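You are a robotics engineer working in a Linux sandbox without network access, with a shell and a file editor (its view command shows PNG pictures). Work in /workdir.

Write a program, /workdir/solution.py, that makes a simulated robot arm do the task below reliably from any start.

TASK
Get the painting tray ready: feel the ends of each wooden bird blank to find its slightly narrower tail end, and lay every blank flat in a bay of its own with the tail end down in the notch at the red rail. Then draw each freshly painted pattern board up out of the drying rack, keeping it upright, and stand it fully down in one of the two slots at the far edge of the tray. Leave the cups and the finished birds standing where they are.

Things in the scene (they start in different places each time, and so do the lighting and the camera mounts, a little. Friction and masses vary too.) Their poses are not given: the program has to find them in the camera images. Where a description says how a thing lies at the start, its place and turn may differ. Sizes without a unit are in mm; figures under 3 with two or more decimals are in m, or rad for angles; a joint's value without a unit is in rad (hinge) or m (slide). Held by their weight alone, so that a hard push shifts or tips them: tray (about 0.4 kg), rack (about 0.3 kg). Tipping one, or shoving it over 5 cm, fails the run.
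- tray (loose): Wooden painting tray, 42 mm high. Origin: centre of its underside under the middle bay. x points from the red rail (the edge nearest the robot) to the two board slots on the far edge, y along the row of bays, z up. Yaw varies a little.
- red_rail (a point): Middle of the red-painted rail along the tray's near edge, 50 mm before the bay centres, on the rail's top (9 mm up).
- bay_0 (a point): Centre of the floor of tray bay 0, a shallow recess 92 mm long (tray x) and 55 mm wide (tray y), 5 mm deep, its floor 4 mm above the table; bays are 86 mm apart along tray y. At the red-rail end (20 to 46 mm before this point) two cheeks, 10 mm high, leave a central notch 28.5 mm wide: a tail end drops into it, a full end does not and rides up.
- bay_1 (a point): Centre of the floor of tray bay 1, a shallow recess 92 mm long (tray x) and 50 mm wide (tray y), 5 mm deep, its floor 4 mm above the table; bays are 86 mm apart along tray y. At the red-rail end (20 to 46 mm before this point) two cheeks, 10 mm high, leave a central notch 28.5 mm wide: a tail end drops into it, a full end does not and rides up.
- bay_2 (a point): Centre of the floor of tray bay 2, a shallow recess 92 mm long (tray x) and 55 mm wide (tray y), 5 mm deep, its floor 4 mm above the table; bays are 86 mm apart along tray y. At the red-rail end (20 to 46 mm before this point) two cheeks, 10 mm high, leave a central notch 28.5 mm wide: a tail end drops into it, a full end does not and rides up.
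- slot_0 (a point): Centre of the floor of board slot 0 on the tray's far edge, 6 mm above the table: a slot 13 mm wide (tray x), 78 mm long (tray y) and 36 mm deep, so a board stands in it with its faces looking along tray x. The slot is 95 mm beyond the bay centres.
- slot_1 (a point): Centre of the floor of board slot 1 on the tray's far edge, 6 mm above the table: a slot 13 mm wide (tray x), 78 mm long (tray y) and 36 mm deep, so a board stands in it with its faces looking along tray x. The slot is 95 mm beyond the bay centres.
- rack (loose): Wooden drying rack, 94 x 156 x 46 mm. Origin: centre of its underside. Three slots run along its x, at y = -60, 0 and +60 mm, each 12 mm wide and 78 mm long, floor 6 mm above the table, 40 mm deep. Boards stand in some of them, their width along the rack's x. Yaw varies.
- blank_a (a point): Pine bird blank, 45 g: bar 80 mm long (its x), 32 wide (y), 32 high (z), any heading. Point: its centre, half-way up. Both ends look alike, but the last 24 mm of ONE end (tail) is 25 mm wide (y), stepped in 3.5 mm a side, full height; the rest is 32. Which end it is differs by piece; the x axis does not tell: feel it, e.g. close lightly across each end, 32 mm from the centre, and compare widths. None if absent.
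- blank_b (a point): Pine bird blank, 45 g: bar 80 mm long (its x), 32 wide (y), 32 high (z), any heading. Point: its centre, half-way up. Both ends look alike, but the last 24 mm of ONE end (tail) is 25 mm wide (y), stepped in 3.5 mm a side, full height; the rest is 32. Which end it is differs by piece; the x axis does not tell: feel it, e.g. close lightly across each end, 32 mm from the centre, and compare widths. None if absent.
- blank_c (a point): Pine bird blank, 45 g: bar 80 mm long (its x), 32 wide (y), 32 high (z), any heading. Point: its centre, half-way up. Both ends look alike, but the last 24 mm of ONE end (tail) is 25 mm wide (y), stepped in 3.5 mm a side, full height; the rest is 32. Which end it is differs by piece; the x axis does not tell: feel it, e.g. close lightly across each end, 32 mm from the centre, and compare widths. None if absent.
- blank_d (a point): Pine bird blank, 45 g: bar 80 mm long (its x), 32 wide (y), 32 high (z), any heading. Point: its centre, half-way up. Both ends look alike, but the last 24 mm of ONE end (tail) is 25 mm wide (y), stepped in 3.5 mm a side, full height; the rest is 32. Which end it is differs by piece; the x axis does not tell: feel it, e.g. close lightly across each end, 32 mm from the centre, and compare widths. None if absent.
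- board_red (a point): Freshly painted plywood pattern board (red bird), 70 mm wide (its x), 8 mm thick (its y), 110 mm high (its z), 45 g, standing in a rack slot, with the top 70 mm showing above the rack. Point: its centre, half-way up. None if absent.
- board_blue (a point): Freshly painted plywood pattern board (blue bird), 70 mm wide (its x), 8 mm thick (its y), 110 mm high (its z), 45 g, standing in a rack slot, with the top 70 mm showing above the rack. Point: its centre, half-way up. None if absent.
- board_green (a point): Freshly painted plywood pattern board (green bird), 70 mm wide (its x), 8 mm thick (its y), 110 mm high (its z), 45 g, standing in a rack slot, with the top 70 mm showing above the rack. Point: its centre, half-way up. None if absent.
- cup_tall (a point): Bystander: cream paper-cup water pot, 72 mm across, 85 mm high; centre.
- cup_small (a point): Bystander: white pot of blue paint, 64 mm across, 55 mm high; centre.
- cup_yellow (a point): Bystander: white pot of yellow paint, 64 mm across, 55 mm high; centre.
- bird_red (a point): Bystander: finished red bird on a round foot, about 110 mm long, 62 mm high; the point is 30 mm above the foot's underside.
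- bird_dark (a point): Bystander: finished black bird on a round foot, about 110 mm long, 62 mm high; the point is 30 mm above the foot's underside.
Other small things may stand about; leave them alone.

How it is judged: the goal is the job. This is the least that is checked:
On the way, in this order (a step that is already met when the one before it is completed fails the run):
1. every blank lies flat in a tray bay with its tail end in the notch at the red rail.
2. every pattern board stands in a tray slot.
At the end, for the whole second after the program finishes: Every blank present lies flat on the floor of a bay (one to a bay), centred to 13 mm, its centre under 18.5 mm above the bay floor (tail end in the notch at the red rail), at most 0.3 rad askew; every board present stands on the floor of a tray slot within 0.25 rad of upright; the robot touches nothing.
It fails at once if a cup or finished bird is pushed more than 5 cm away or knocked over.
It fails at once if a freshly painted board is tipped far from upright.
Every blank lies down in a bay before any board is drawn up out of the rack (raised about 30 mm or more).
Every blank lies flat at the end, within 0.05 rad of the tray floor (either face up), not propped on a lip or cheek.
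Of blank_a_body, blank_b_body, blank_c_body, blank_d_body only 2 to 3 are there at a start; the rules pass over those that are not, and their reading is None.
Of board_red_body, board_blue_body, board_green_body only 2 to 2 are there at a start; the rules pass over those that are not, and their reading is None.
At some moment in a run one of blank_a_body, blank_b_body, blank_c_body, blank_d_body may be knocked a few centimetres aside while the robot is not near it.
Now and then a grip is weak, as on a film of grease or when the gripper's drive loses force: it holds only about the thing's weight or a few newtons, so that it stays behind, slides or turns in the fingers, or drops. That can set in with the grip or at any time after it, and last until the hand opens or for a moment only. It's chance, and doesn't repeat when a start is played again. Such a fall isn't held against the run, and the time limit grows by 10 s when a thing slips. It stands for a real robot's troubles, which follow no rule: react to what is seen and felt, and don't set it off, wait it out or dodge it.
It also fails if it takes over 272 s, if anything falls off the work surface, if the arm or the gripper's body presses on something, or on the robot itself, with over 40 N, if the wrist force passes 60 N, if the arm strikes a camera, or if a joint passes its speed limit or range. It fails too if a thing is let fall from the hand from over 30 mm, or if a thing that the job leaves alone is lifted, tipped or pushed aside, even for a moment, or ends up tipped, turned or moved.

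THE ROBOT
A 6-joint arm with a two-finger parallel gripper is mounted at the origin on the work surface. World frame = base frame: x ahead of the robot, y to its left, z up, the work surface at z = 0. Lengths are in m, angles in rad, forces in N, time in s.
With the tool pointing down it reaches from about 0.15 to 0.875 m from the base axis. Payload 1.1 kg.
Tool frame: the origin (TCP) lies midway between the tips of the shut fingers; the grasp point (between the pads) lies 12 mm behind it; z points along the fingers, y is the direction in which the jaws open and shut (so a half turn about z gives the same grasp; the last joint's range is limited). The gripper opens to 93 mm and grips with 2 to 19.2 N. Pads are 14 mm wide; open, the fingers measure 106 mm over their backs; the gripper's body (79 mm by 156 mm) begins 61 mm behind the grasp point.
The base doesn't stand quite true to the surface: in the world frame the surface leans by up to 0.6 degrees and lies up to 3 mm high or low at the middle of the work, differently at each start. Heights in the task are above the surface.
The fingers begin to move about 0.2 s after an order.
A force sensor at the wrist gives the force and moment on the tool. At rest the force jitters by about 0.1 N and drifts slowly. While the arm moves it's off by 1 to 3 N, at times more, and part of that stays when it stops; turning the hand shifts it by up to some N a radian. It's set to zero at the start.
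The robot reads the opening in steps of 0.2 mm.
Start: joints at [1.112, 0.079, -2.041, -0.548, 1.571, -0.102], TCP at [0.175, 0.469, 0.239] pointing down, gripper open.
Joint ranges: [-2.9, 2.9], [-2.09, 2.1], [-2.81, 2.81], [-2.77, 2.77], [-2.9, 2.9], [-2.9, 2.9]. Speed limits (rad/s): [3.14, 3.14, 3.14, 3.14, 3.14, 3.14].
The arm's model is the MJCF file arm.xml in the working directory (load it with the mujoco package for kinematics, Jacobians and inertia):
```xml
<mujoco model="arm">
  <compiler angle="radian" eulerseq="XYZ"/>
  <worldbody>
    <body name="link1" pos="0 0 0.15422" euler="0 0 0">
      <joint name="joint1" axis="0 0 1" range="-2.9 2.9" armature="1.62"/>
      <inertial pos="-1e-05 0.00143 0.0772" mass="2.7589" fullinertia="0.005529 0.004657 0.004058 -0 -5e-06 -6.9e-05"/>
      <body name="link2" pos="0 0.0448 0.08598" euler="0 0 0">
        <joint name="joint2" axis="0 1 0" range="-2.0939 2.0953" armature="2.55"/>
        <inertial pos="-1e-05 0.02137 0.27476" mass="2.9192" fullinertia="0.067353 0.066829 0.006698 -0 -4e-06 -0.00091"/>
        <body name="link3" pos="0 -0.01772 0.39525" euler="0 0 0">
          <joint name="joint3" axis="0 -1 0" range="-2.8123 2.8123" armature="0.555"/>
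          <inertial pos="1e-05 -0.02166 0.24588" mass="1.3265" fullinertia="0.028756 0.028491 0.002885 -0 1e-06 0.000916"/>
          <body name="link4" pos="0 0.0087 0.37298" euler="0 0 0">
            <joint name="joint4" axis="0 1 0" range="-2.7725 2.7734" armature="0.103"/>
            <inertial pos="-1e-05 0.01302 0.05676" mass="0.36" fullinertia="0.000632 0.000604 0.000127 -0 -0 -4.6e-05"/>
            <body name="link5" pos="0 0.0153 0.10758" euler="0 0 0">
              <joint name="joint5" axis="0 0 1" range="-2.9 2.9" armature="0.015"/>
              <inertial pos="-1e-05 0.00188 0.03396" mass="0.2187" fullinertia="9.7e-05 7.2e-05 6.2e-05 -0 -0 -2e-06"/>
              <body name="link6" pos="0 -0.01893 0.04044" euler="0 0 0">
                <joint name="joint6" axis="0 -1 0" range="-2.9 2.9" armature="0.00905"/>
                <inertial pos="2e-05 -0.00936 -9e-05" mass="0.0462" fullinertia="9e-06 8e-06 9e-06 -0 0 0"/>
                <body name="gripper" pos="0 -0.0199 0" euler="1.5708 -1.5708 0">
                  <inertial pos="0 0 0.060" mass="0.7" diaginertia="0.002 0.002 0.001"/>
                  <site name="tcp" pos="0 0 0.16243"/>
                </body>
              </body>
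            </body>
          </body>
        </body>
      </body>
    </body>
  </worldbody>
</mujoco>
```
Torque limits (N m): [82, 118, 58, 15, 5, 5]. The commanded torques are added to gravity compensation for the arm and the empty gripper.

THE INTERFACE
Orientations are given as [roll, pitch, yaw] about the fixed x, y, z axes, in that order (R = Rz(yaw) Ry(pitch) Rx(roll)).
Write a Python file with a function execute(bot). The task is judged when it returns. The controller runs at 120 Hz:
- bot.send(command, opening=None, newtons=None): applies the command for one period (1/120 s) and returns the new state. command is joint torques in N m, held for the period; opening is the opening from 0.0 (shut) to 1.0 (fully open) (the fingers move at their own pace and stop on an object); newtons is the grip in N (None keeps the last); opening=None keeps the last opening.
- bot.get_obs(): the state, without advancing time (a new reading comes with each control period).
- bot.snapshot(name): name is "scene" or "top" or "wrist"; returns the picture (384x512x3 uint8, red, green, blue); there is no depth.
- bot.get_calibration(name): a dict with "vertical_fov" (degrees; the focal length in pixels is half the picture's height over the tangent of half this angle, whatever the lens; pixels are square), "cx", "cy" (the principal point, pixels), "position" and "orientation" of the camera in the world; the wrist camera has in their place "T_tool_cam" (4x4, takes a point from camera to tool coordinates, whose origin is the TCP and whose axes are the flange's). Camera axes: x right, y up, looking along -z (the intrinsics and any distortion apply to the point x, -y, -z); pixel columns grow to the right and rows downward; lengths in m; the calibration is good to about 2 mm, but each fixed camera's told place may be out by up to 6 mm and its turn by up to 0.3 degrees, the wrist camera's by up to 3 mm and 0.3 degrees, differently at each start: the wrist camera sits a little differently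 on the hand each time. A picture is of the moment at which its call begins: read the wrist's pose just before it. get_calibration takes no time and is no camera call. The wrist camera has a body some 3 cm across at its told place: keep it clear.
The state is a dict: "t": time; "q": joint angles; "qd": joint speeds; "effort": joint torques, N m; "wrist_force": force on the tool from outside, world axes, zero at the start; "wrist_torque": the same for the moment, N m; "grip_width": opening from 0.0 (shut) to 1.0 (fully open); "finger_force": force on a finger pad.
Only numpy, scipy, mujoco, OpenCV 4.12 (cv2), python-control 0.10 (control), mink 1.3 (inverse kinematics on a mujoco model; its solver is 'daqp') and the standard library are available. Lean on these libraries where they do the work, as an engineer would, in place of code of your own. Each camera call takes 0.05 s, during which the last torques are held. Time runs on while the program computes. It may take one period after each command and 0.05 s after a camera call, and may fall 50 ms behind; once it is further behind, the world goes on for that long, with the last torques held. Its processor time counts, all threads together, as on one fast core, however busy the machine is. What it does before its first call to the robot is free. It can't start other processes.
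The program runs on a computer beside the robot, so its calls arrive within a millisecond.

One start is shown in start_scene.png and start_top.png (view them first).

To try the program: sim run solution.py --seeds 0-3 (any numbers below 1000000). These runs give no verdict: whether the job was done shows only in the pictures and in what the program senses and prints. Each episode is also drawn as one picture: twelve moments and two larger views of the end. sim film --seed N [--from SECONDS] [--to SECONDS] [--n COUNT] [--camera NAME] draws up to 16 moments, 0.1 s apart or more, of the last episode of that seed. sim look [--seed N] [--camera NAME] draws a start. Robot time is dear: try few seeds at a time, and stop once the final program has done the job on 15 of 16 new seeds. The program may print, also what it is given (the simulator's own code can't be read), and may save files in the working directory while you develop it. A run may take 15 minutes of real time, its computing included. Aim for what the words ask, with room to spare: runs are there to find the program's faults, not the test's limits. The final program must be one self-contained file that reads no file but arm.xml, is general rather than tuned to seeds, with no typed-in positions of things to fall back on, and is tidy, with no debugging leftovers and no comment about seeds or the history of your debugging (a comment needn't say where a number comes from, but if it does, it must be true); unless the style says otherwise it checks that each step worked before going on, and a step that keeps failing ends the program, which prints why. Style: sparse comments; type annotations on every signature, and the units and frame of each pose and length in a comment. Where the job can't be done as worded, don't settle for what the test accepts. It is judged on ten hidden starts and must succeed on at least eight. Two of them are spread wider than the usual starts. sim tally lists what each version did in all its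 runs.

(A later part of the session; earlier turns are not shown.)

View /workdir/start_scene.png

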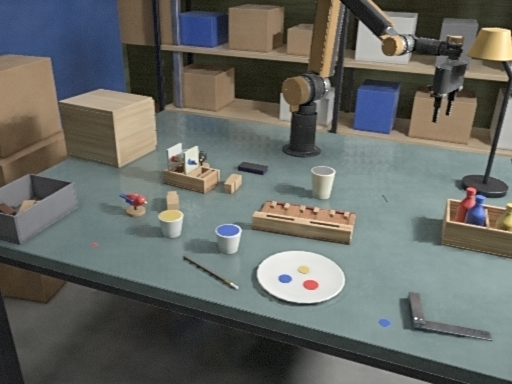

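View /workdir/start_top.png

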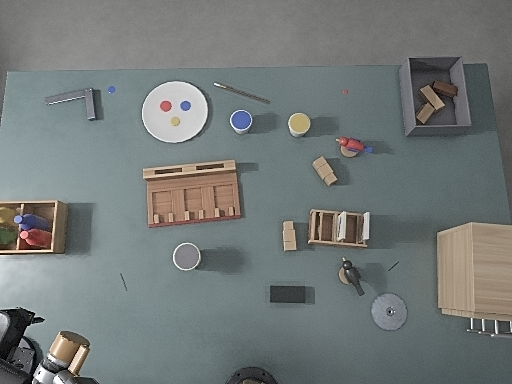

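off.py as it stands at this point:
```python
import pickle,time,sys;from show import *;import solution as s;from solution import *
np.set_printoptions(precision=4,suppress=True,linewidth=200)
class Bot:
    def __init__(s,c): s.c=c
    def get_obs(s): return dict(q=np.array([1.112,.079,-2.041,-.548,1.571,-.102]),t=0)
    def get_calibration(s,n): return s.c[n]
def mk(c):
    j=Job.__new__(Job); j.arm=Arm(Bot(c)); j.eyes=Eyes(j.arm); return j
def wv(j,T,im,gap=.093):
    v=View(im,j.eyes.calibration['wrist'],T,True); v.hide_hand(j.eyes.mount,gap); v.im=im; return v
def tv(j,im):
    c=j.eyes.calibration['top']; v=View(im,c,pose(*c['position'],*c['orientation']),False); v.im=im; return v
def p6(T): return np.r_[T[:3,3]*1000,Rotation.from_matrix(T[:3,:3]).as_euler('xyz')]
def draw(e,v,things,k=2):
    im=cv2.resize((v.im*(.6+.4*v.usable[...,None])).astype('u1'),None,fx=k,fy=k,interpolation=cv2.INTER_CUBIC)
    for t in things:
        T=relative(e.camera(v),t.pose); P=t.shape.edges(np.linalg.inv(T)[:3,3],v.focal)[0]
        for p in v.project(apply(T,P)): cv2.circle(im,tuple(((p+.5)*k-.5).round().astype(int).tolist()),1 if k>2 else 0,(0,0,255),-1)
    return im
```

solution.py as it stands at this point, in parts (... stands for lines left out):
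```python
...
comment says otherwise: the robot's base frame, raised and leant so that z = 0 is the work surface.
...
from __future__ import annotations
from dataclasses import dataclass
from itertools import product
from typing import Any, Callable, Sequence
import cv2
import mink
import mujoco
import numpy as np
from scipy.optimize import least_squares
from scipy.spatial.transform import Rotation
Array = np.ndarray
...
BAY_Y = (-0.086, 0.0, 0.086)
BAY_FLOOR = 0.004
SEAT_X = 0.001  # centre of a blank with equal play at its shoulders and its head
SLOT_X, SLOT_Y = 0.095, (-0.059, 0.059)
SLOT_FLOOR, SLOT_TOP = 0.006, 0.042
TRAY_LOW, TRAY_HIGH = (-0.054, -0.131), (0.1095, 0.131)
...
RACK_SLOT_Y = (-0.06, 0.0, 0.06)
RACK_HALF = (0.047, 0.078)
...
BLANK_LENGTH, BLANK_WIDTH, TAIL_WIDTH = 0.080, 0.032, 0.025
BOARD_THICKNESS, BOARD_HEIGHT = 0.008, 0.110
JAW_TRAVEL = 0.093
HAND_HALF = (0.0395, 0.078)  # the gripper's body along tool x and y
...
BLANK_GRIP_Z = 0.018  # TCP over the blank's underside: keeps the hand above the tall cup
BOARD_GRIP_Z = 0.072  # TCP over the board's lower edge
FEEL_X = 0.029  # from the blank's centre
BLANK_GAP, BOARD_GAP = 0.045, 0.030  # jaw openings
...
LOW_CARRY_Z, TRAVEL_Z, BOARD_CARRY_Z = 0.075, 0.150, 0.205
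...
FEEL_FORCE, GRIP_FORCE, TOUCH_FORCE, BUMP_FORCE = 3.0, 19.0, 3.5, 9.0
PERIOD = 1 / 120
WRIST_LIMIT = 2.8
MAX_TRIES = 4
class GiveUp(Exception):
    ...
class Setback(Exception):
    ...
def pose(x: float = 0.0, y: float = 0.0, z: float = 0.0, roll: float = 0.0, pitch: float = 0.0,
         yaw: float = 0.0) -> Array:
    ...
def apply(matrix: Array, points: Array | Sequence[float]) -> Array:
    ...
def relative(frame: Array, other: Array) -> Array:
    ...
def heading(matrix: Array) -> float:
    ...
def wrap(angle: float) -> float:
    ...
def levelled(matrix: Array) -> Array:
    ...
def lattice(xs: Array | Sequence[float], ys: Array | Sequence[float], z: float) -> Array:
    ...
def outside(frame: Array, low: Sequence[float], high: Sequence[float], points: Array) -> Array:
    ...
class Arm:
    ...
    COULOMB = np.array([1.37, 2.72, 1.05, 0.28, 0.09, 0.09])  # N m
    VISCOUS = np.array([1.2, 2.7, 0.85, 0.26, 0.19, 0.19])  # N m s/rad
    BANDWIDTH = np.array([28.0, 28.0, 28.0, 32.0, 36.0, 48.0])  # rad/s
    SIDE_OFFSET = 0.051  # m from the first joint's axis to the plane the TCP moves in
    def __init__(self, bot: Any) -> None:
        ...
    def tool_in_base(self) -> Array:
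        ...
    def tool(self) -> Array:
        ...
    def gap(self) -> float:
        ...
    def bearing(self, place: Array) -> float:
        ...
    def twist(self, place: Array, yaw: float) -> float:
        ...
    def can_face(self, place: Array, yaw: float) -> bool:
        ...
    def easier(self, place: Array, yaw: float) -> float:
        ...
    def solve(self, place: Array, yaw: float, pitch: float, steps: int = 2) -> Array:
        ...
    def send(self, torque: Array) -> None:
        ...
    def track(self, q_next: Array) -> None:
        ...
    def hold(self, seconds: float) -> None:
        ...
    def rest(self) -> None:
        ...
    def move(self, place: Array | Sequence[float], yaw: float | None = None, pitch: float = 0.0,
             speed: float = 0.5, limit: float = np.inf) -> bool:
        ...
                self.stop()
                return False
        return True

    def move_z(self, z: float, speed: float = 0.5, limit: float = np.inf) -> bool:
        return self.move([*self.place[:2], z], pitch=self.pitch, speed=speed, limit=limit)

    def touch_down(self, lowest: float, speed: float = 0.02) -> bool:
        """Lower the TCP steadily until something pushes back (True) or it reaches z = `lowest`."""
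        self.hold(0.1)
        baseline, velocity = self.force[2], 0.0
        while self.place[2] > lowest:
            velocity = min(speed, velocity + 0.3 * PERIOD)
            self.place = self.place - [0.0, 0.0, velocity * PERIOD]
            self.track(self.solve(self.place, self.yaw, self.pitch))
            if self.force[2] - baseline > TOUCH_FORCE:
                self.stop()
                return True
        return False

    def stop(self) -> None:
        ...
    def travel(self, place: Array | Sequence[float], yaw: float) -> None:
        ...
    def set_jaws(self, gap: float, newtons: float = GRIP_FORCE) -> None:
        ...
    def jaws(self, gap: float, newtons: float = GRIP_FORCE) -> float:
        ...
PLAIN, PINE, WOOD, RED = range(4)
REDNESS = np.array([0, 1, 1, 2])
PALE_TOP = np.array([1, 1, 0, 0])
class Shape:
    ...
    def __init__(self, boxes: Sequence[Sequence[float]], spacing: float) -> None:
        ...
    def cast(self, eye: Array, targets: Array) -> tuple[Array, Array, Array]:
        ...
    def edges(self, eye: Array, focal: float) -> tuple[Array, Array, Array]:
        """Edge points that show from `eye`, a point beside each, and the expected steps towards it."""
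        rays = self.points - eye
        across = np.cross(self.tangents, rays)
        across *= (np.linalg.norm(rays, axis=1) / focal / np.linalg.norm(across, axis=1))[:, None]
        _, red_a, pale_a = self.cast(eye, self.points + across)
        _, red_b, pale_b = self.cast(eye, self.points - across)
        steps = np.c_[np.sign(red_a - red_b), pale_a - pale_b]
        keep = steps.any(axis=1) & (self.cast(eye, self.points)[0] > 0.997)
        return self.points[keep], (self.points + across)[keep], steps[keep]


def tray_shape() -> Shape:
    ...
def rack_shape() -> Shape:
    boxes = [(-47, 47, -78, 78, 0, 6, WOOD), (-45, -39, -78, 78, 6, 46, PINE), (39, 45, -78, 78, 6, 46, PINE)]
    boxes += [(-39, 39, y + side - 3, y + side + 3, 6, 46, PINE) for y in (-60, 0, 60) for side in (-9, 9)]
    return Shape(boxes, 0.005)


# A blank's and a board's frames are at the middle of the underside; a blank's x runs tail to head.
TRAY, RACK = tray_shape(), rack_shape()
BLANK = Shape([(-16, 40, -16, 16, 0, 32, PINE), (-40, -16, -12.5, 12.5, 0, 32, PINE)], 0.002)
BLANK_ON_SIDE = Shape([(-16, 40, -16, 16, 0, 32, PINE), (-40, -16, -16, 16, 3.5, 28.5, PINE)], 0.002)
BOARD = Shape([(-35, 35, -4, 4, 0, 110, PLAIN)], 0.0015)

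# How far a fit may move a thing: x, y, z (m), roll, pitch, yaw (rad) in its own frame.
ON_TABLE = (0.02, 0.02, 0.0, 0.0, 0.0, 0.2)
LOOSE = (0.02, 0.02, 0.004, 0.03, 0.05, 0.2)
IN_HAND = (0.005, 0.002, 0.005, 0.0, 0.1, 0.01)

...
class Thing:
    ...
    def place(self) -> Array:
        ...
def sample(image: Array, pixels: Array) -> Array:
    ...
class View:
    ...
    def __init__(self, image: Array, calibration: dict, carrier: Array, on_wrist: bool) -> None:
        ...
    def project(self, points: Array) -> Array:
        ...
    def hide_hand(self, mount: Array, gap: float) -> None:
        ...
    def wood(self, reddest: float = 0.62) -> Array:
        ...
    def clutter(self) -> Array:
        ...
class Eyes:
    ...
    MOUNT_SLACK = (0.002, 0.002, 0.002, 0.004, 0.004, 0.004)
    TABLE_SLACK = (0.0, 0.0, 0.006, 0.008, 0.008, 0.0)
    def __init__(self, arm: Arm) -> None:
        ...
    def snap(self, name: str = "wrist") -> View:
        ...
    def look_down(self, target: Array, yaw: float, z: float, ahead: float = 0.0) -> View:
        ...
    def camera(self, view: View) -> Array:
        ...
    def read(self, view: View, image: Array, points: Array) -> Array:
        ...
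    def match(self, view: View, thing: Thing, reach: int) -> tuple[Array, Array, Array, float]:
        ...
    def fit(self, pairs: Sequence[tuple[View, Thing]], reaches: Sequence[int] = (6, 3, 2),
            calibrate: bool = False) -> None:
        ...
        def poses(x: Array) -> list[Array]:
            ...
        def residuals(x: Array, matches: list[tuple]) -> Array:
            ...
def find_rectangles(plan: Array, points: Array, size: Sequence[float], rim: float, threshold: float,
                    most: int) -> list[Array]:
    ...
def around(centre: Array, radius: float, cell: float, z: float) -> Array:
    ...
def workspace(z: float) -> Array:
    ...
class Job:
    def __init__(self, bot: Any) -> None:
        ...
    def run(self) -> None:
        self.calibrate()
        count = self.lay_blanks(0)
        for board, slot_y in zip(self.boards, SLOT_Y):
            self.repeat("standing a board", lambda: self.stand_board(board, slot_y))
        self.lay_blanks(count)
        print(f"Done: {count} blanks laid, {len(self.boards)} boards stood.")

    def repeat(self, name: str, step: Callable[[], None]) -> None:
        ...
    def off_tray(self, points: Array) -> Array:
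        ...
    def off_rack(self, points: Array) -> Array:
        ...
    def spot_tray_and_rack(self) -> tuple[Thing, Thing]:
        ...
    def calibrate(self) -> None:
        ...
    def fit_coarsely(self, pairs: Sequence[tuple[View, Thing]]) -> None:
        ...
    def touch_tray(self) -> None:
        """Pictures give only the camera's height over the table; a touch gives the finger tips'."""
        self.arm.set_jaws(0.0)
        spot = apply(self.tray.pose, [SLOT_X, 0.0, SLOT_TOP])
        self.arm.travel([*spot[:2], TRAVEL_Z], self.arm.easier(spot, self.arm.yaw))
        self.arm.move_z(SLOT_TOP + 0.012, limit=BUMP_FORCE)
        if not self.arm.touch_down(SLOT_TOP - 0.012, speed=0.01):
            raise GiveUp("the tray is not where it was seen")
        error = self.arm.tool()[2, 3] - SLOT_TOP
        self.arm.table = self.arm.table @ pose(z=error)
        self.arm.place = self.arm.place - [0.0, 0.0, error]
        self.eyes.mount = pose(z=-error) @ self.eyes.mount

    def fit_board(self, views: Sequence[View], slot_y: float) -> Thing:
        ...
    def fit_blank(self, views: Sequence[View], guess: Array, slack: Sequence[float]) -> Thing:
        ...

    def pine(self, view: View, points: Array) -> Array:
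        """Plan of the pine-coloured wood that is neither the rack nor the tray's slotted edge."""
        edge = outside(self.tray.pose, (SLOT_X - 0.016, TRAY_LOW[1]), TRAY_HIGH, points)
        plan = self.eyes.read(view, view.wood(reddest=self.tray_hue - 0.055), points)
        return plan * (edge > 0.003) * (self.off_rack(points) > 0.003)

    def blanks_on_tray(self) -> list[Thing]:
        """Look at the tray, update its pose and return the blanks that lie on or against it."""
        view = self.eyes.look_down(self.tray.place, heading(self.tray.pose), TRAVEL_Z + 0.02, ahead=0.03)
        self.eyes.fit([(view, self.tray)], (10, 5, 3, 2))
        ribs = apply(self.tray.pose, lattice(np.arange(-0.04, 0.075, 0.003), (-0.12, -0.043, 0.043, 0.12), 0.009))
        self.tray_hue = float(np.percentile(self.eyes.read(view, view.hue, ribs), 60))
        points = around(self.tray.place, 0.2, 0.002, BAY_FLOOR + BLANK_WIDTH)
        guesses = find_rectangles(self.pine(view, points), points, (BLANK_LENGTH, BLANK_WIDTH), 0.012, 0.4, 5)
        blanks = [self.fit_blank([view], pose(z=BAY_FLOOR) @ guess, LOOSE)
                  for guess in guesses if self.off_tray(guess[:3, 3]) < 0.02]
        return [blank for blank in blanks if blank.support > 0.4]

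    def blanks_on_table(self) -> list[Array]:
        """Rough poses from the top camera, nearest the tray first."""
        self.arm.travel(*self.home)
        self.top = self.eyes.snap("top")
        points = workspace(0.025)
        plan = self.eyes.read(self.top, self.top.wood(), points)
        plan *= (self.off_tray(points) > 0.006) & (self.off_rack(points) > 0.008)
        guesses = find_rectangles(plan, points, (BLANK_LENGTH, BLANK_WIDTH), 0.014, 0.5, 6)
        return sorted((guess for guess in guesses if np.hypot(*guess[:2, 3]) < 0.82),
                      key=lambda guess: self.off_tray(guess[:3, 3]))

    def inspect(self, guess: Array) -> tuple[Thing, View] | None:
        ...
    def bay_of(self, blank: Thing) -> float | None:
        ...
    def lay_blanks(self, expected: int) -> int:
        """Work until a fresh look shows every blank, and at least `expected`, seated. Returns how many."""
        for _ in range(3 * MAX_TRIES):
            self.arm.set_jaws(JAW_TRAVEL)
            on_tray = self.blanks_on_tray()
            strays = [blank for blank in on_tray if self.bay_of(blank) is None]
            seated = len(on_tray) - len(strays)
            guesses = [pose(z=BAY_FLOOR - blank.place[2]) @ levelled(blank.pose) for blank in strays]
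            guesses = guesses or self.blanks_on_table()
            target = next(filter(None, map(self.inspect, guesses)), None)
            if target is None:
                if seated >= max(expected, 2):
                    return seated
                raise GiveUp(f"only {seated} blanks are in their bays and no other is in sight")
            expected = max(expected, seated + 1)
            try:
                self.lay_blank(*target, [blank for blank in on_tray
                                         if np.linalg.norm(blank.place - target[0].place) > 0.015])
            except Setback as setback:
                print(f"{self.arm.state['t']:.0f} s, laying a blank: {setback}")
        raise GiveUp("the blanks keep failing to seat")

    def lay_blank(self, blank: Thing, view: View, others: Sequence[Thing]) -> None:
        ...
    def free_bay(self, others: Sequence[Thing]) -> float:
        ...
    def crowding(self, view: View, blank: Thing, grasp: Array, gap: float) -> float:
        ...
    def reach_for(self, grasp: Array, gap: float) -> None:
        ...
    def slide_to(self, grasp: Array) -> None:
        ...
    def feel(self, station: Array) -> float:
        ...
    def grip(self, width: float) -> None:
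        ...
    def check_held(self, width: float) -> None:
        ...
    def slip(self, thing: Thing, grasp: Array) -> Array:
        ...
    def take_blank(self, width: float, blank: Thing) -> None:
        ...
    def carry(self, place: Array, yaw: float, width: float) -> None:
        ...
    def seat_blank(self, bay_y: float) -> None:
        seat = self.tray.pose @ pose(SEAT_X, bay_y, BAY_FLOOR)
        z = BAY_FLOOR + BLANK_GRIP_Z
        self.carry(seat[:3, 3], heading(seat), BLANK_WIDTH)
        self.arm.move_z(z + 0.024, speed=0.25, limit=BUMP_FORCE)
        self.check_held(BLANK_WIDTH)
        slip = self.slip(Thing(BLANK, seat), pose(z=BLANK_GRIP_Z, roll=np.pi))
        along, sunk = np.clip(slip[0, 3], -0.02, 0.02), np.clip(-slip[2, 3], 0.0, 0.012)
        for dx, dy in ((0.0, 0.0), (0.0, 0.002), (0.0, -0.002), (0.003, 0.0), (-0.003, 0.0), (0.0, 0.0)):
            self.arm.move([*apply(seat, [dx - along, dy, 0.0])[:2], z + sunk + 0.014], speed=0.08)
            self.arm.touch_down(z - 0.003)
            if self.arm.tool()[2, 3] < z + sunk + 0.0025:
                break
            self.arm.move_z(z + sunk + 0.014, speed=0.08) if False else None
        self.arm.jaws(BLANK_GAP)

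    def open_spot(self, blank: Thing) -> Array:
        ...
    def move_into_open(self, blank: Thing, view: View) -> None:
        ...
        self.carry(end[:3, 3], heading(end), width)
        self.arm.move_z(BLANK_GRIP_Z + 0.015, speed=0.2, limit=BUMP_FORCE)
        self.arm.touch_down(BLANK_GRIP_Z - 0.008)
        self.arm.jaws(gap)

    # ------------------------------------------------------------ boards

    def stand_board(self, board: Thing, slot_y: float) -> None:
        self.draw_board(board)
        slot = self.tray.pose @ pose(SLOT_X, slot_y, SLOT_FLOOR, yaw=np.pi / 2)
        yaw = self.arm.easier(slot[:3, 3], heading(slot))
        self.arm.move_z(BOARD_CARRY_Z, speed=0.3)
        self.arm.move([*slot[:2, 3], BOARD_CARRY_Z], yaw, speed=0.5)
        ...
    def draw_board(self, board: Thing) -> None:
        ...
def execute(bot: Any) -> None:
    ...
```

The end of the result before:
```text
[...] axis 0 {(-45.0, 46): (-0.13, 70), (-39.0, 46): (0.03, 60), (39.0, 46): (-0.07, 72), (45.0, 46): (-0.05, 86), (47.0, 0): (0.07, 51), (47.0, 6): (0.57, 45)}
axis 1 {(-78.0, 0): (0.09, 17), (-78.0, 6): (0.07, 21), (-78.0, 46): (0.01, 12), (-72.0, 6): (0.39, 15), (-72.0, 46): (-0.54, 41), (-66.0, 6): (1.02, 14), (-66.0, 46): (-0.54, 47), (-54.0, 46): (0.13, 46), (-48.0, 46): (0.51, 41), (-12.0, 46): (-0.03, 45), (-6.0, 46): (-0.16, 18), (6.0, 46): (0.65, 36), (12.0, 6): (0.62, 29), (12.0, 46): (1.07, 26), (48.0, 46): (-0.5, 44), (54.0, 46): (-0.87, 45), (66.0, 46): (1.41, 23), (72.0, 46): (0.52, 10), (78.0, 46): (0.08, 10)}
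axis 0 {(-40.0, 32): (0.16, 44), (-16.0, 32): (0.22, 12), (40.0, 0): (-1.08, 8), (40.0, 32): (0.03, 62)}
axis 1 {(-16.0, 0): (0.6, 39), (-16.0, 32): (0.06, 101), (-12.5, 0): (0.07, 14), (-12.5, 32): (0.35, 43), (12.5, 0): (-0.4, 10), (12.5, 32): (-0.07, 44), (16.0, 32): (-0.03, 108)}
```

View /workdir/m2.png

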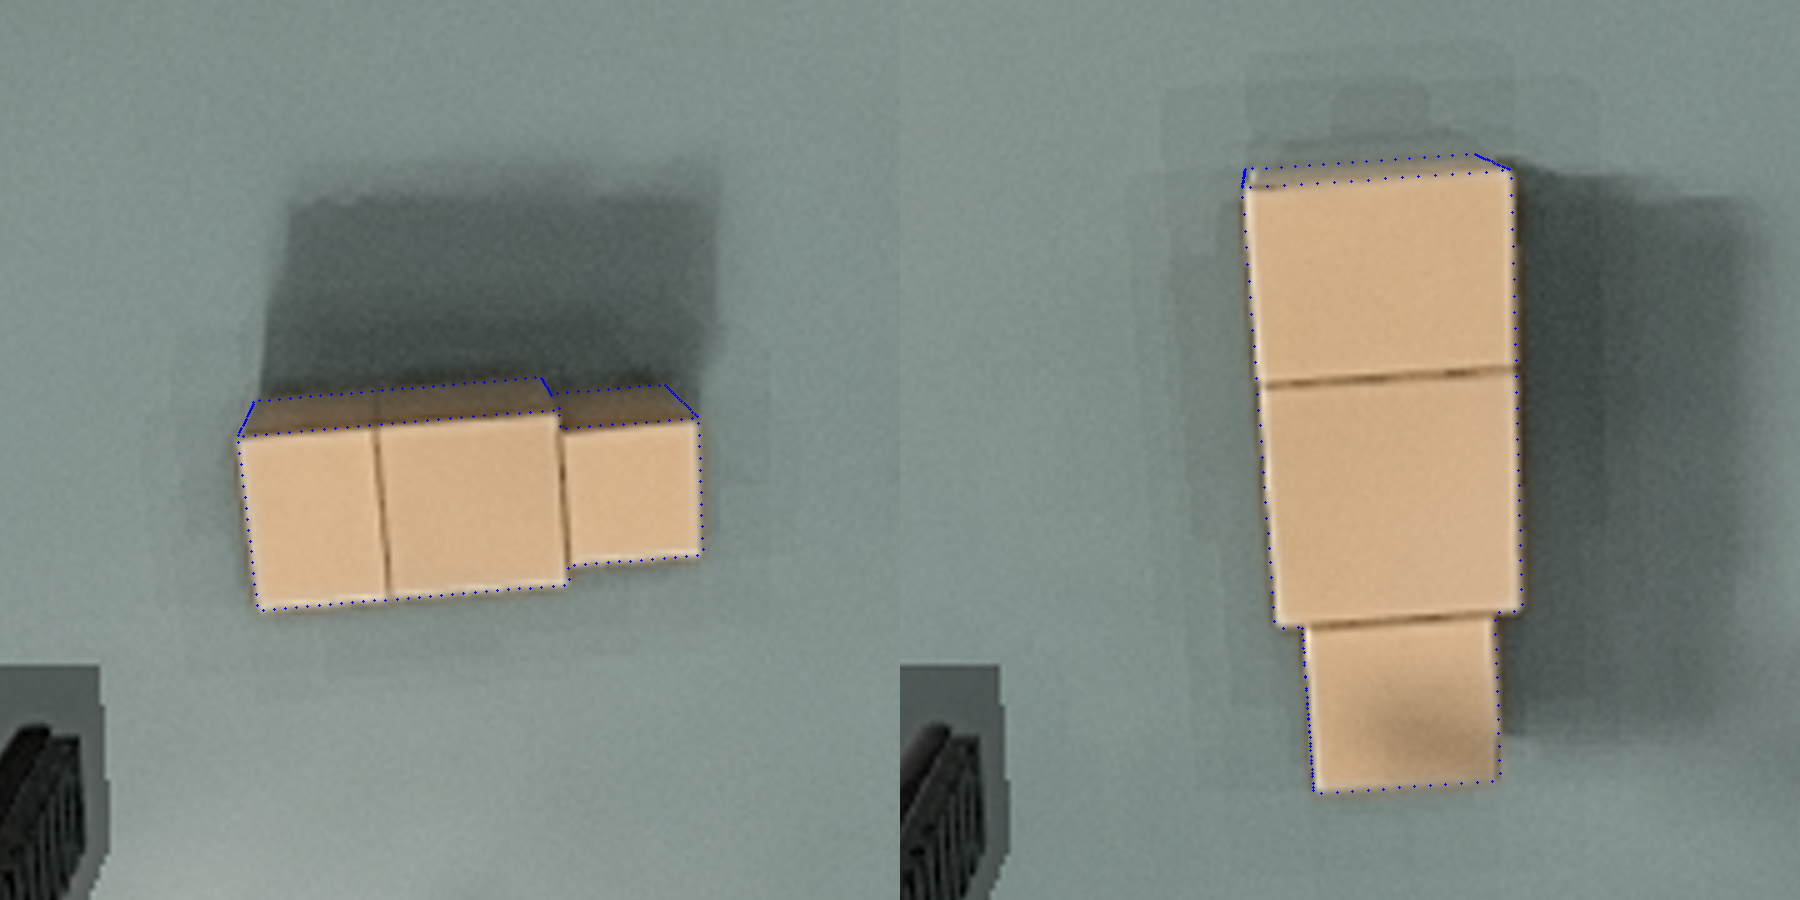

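```bash
cd /workdir; python - <<'E'
s=open('solution.py').read()
s=s.replace("""BLANK = Shape([(-16, 40, -16, 16, 0, 32, PINE), (-40, -16, -12.5, 12.5, 0, 32, PINE)], 0.002)
BLANK_ON_SIDE = Shape([(-16, 40, -16, 16, 0, 32, PINE), (-40, -16, -16, 16, 3.5, 28.5, PINE)], 0.002)
""","""# A blank's eased edges make it look a little smaller than it is.
BLANK = Shape([(-15.7, 39.7, -15.7, 15.7, 0, 32, PINE), (-39.7, -15.7, -12.2, 12.2, 0, 32, PINE)], 0.002)
BLANK_ON_SIDE = Shape([(-15.7, 39.7, -15.7, 15.7, 0, 32, PINE), (-39.7, -15.7, -15.7, 15.7, 3.5, 28.5, PINE)], 0.002)
""")
s=s.replace("""        across *= (np.linalg.norm(rays, axis=1) / focal / np.linalg.norm(across, axis=1))[:, None]
""","""        side_on = np.linalg.norm(across, axis=1) / np.linalg.norm(rays, axis=1)
        across /= focal * side_on[:, None]
""").replace("keep = steps.any(axis=1) & (","keep = steps.any(axis=1) & (side_on > 0.3) & (")
s=s.replace("""            self.arm.move_z(z + sunk + 0.014, speed=0.08) if False else None
""","")
open('solution.py','w').write(s)
E
python t1.py | head -14
cat > t2.py <<'E'
from off import *
c,S,L=pickle.load(open('d/p1.pkl','rb'))
out=[]
for k in range(8,56):
    im=cv2.imread(f'looks/{k}.png')[:,:,::-1].copy()
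    j=mk(c); j.top=tv(j,im); j.tray,j.rack=j.spot_tray_and_rack()
    j.arm.travel=lambda *a:0; j.home=(); j.eyes.snap=lambda n:j.top
    g=j.blanks_on_table(); print(k,len(g),end='; ')
    def R(T,lo,hi,z,col):
        P=j.top.project(apply(relative(j.eyes.camera(j.top),T),[[lo[0],lo[1],z],[hi[0],lo[1],z],[hi[0],hi[1],z],[lo[0],hi[1],z]])); cv2.polylines(im,[P.round().astype('i4')],True,col)
    R(j.tray.pose,TRAY_LOW,TRAY_HIGH,.02,(0,0,255));R(j.rack.pose,np.negative(RACK_HALF),RACK_HALF,.04,(0,255,0))
    for b in g:R(b,(-.04,-.016),(.04,.016),.025,(255,0,255))
    out.append(im[90:300,90:450])
mont(out,6)
E
python t2.py
cat > dev.py <<'E'
import sys,pickle,os,time as _time,traceback
import types
_m=types.ModuleType('sol'); sys.modules['sol']=_m
exec(compile(open('/workdir/solution.py').read(),'solution.py','exec'),_m.__dict__)
import numpy as np
np.set_printoptions(precision=2,suppress=True,linewidth=200)
S=_m; LOG=[];VIEWS=[];EV=[]
def p6(T): return np.r_[T[:3,3]*1000,np.degrees(S.Rotation.from_matrix(T[:3,:3]).as_euler('xyz'))]
VERB=os.path.exists('/workdir/VERB')
class B:
    def __init__(s,b): s.b=b
    def __getattr__(s,n): return getattr(s.b,n)
    def snapshot(s,n):
        im=s.b.snapshot(n); s.last=im; return im
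def hook(c,n,f):
    o=getattr(c,n)
    def w(self,*a,**k):
        r=o(self,*a,**k); f(self,r,*a); return r
    setattr(c,n,w)
def say(a,*x): EV.append(' '.join(['%.1f'%a.state['t']]+[str(i) for i in x]))
hook(S.Arm,'send',lambda s,r,t:LOG.append(np.r_[s.state['t'],s.q_ref-s.state['q'],s.force,s.gap(),s.state['finger_force'],s.place,s.state['q'],t]))
hook(S.Eyes,'snap',lambda s,r,*a:VIEWS.append(dict(t=s.arm.state['t'],im=s.arm.bot.last,T=r.carrier,w=r.on_wrist,gap=s.arm.gap(),mount=s.mount,table=s.arm.table)))
hook(S.Arm,'touch_down',lambda s,r,*a:say(s,'touch',r,s.tool()[:3,3]*1e3))
hook(S.Job,'calibrate',lambda s,r:say(s.arm,'cal tray',p6(s.tray.pose),'%.2f'%s.tray.support,'rack',p6(s.rack.pose),'%.2f'%s.rack.support,'\n   mount',p6(S.relative(s.eyes.calibration['wrist']['T_tool_cam'],s.eyes.mount)),'table',p6(s.arm.table),[(p6(S.relative(s.rack.pose,b.pose))[:2],round(float(b.support),2)) for b in s.boards]))
hook(S.Job,'fit_board',lambda s,r,*a:say(s.arm,'board',p6(S.relative(s.rack.pose,r.pose))[:2],'%.2f'%r.support))
hook(S.Job,'blanks_on_tray',lambda s,r:say(s.arm,'tray',p6(s.tray.pose)[[0,1,5]],'%.2f hue %.2f'%(s.tray.support,s.tray_hue),*['\n    %s %.2f %s %s'%(p6(S.relative(s.tray.pose,b.pose)),b.support,b.shape is S.BLANK,s.bay_of(b)) for b in r]))
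hook(S.Job,'blanks_on_table',lambda s,r:say(s.arm,'table',*[p6(g)[[0,1,5]] for g in r]))
hook(S.Job,'inspect',lambda s,r,g:say(s.arm,'inspect',r and (p6(r[0].pose),round(float(r[0].support),2),r[0].shape is S.BLANK)))
hook(S.Job,'slip',lambda s,r,*a:say(s.arm,'slip',p6(r),'F %.1f gap %.1f'%(s.arm.state['finger_force'],s.arm.gap()*1e3)))
hook(S.Job,'crowding',lambda s,r,*a:r>0 and say(s.arm,'crowd %.2f'%r))
hook(S.Job,'stand_board',lambda s,r,b,y:say(s.arm,'stood',p6(S.relative(s.tray.pose,b.pose)),'%.2f'%b.support))
if os.path.exists('/workdir/inject.py'): exec(open('/workdir/inject.py').read())
def execute(bot):
    b=B(bot); cal={n:bot.get_calibration(n) for n in ('top','wrist','scene')}
    tag='%06d'%(abs(cal['top']['position'][0])*1e6)
    print('tag',tag)
    try: S.execute(b)
    except Exception: print(traceback.format_exc())
    finally:
        open(f'/workdir/d/{tag}.txt','w').write('\n'.join(EV)+'\n')
        pickle.dump((cal,VIEWS,np.array(LOG)),open(f'/workdir/d/{tag}.pkl','wb'))
E
```

View /workdir/m.png

```text
0.4833862781524658 [443.402  266.9007   0.       0.       0.      -0.1047] [ 534.     -384.        0.        0.        0.        0.2094]
0.355304479598999 0.0
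[440.7675 271.3247   0.       0.       0.      -0.144 ] [ 539.3253 -389.6577    0.        0.        0.        0.2488]
0.39057183265686035
[441.5518 271.2391   0.       0.       0.      -0.1431] [ 540.2536 -389.2549    0.        0.        0.        0.2482] 0.7814086751879158 0.6418571362097378 [-1.4636  0.8525  0.0027  0.0003 -0.0036 -0.    ] [ 0.      0.      2.4893  0.0062 -0.0013  0.    ]
[  1.7834 -58.987    6.       0.       0.      -0.0002] 0.22115384615384615
[ 1.5038  0.1178  6.      0.      0.     -0.0026] 0.7144765403239273
[ 0.3265 60.1916  6.      0.      0.     -0.0058] 0.9045621931260229
0.04291176795959473 [576.7684 -17.7168   0.       0.       0.       0.4625] 0.8278145695364238 True [577.1487 -17.6442   0.1536  -0.002   -0.0129   0.4588]
0.04042196273803711 [576.8335 -17.6502   0.       0.       0.       0.4621] 0.765625 True [577.9267 -17.0438   2.0987  -0.001   -0.0238   0.4635]
0.03786802291870117 [576.9268 -17.6103   0.       0.       0.       0.4637] 0.78125 True [577.6536 -17.1652   1.0409   0.0012  -0.0212   0.4643]
0.04723215103149414 [576.7389 -17.588    0.       0.       0.       0.4603] 0.8031914893617021 True [576.6588 -16.5732   1.201    0.0373  -0.0034   0.4596]
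multi [576.6176 -17.0597   0.0511   0.0201  -0.0021   0.4623]
axis 0 {(-54.0, 9): (-0.0, 143), (-46.0, 4): (-1.05, 19), (-46.0, 9): (0.01, 128), (-46.0, 14): (0.05, 38), (-20.0, 4): (-0.9, 8), (-20.0, 14): (-0.18, 42), (80.5, 42): (-0.34, 184), (88.5, 42): (0.37, 101), (101.5, 42): (-0.16, 91), (109.5, 0): (-0.04, 47), (109.5, 4): (0.01, 102), (109.5, 42): (0.14, 174)}
8 5; 9 5; 10 5; 11 6; 12 6; 13 6; 14 5; 15 5; 16 6; 17 5; 18 5; 19 5; 20 5; 21 4; 22 5; 23 5; 24 5; 25 6; 26 5; 27 5; 28 5; 29 5; 30 5; 31 6; 32 5; 33 6; 34 4; 35 5; 36 6; 37 5; 38 6; 39 5; 40 5; 41 5; 42 5; 43 5; 44 6; 45 5; 46 5; 47 5; 48 4; 49 5; 50 4; 51 5; 52 5; 53 5; 54 5; 55 6;
```

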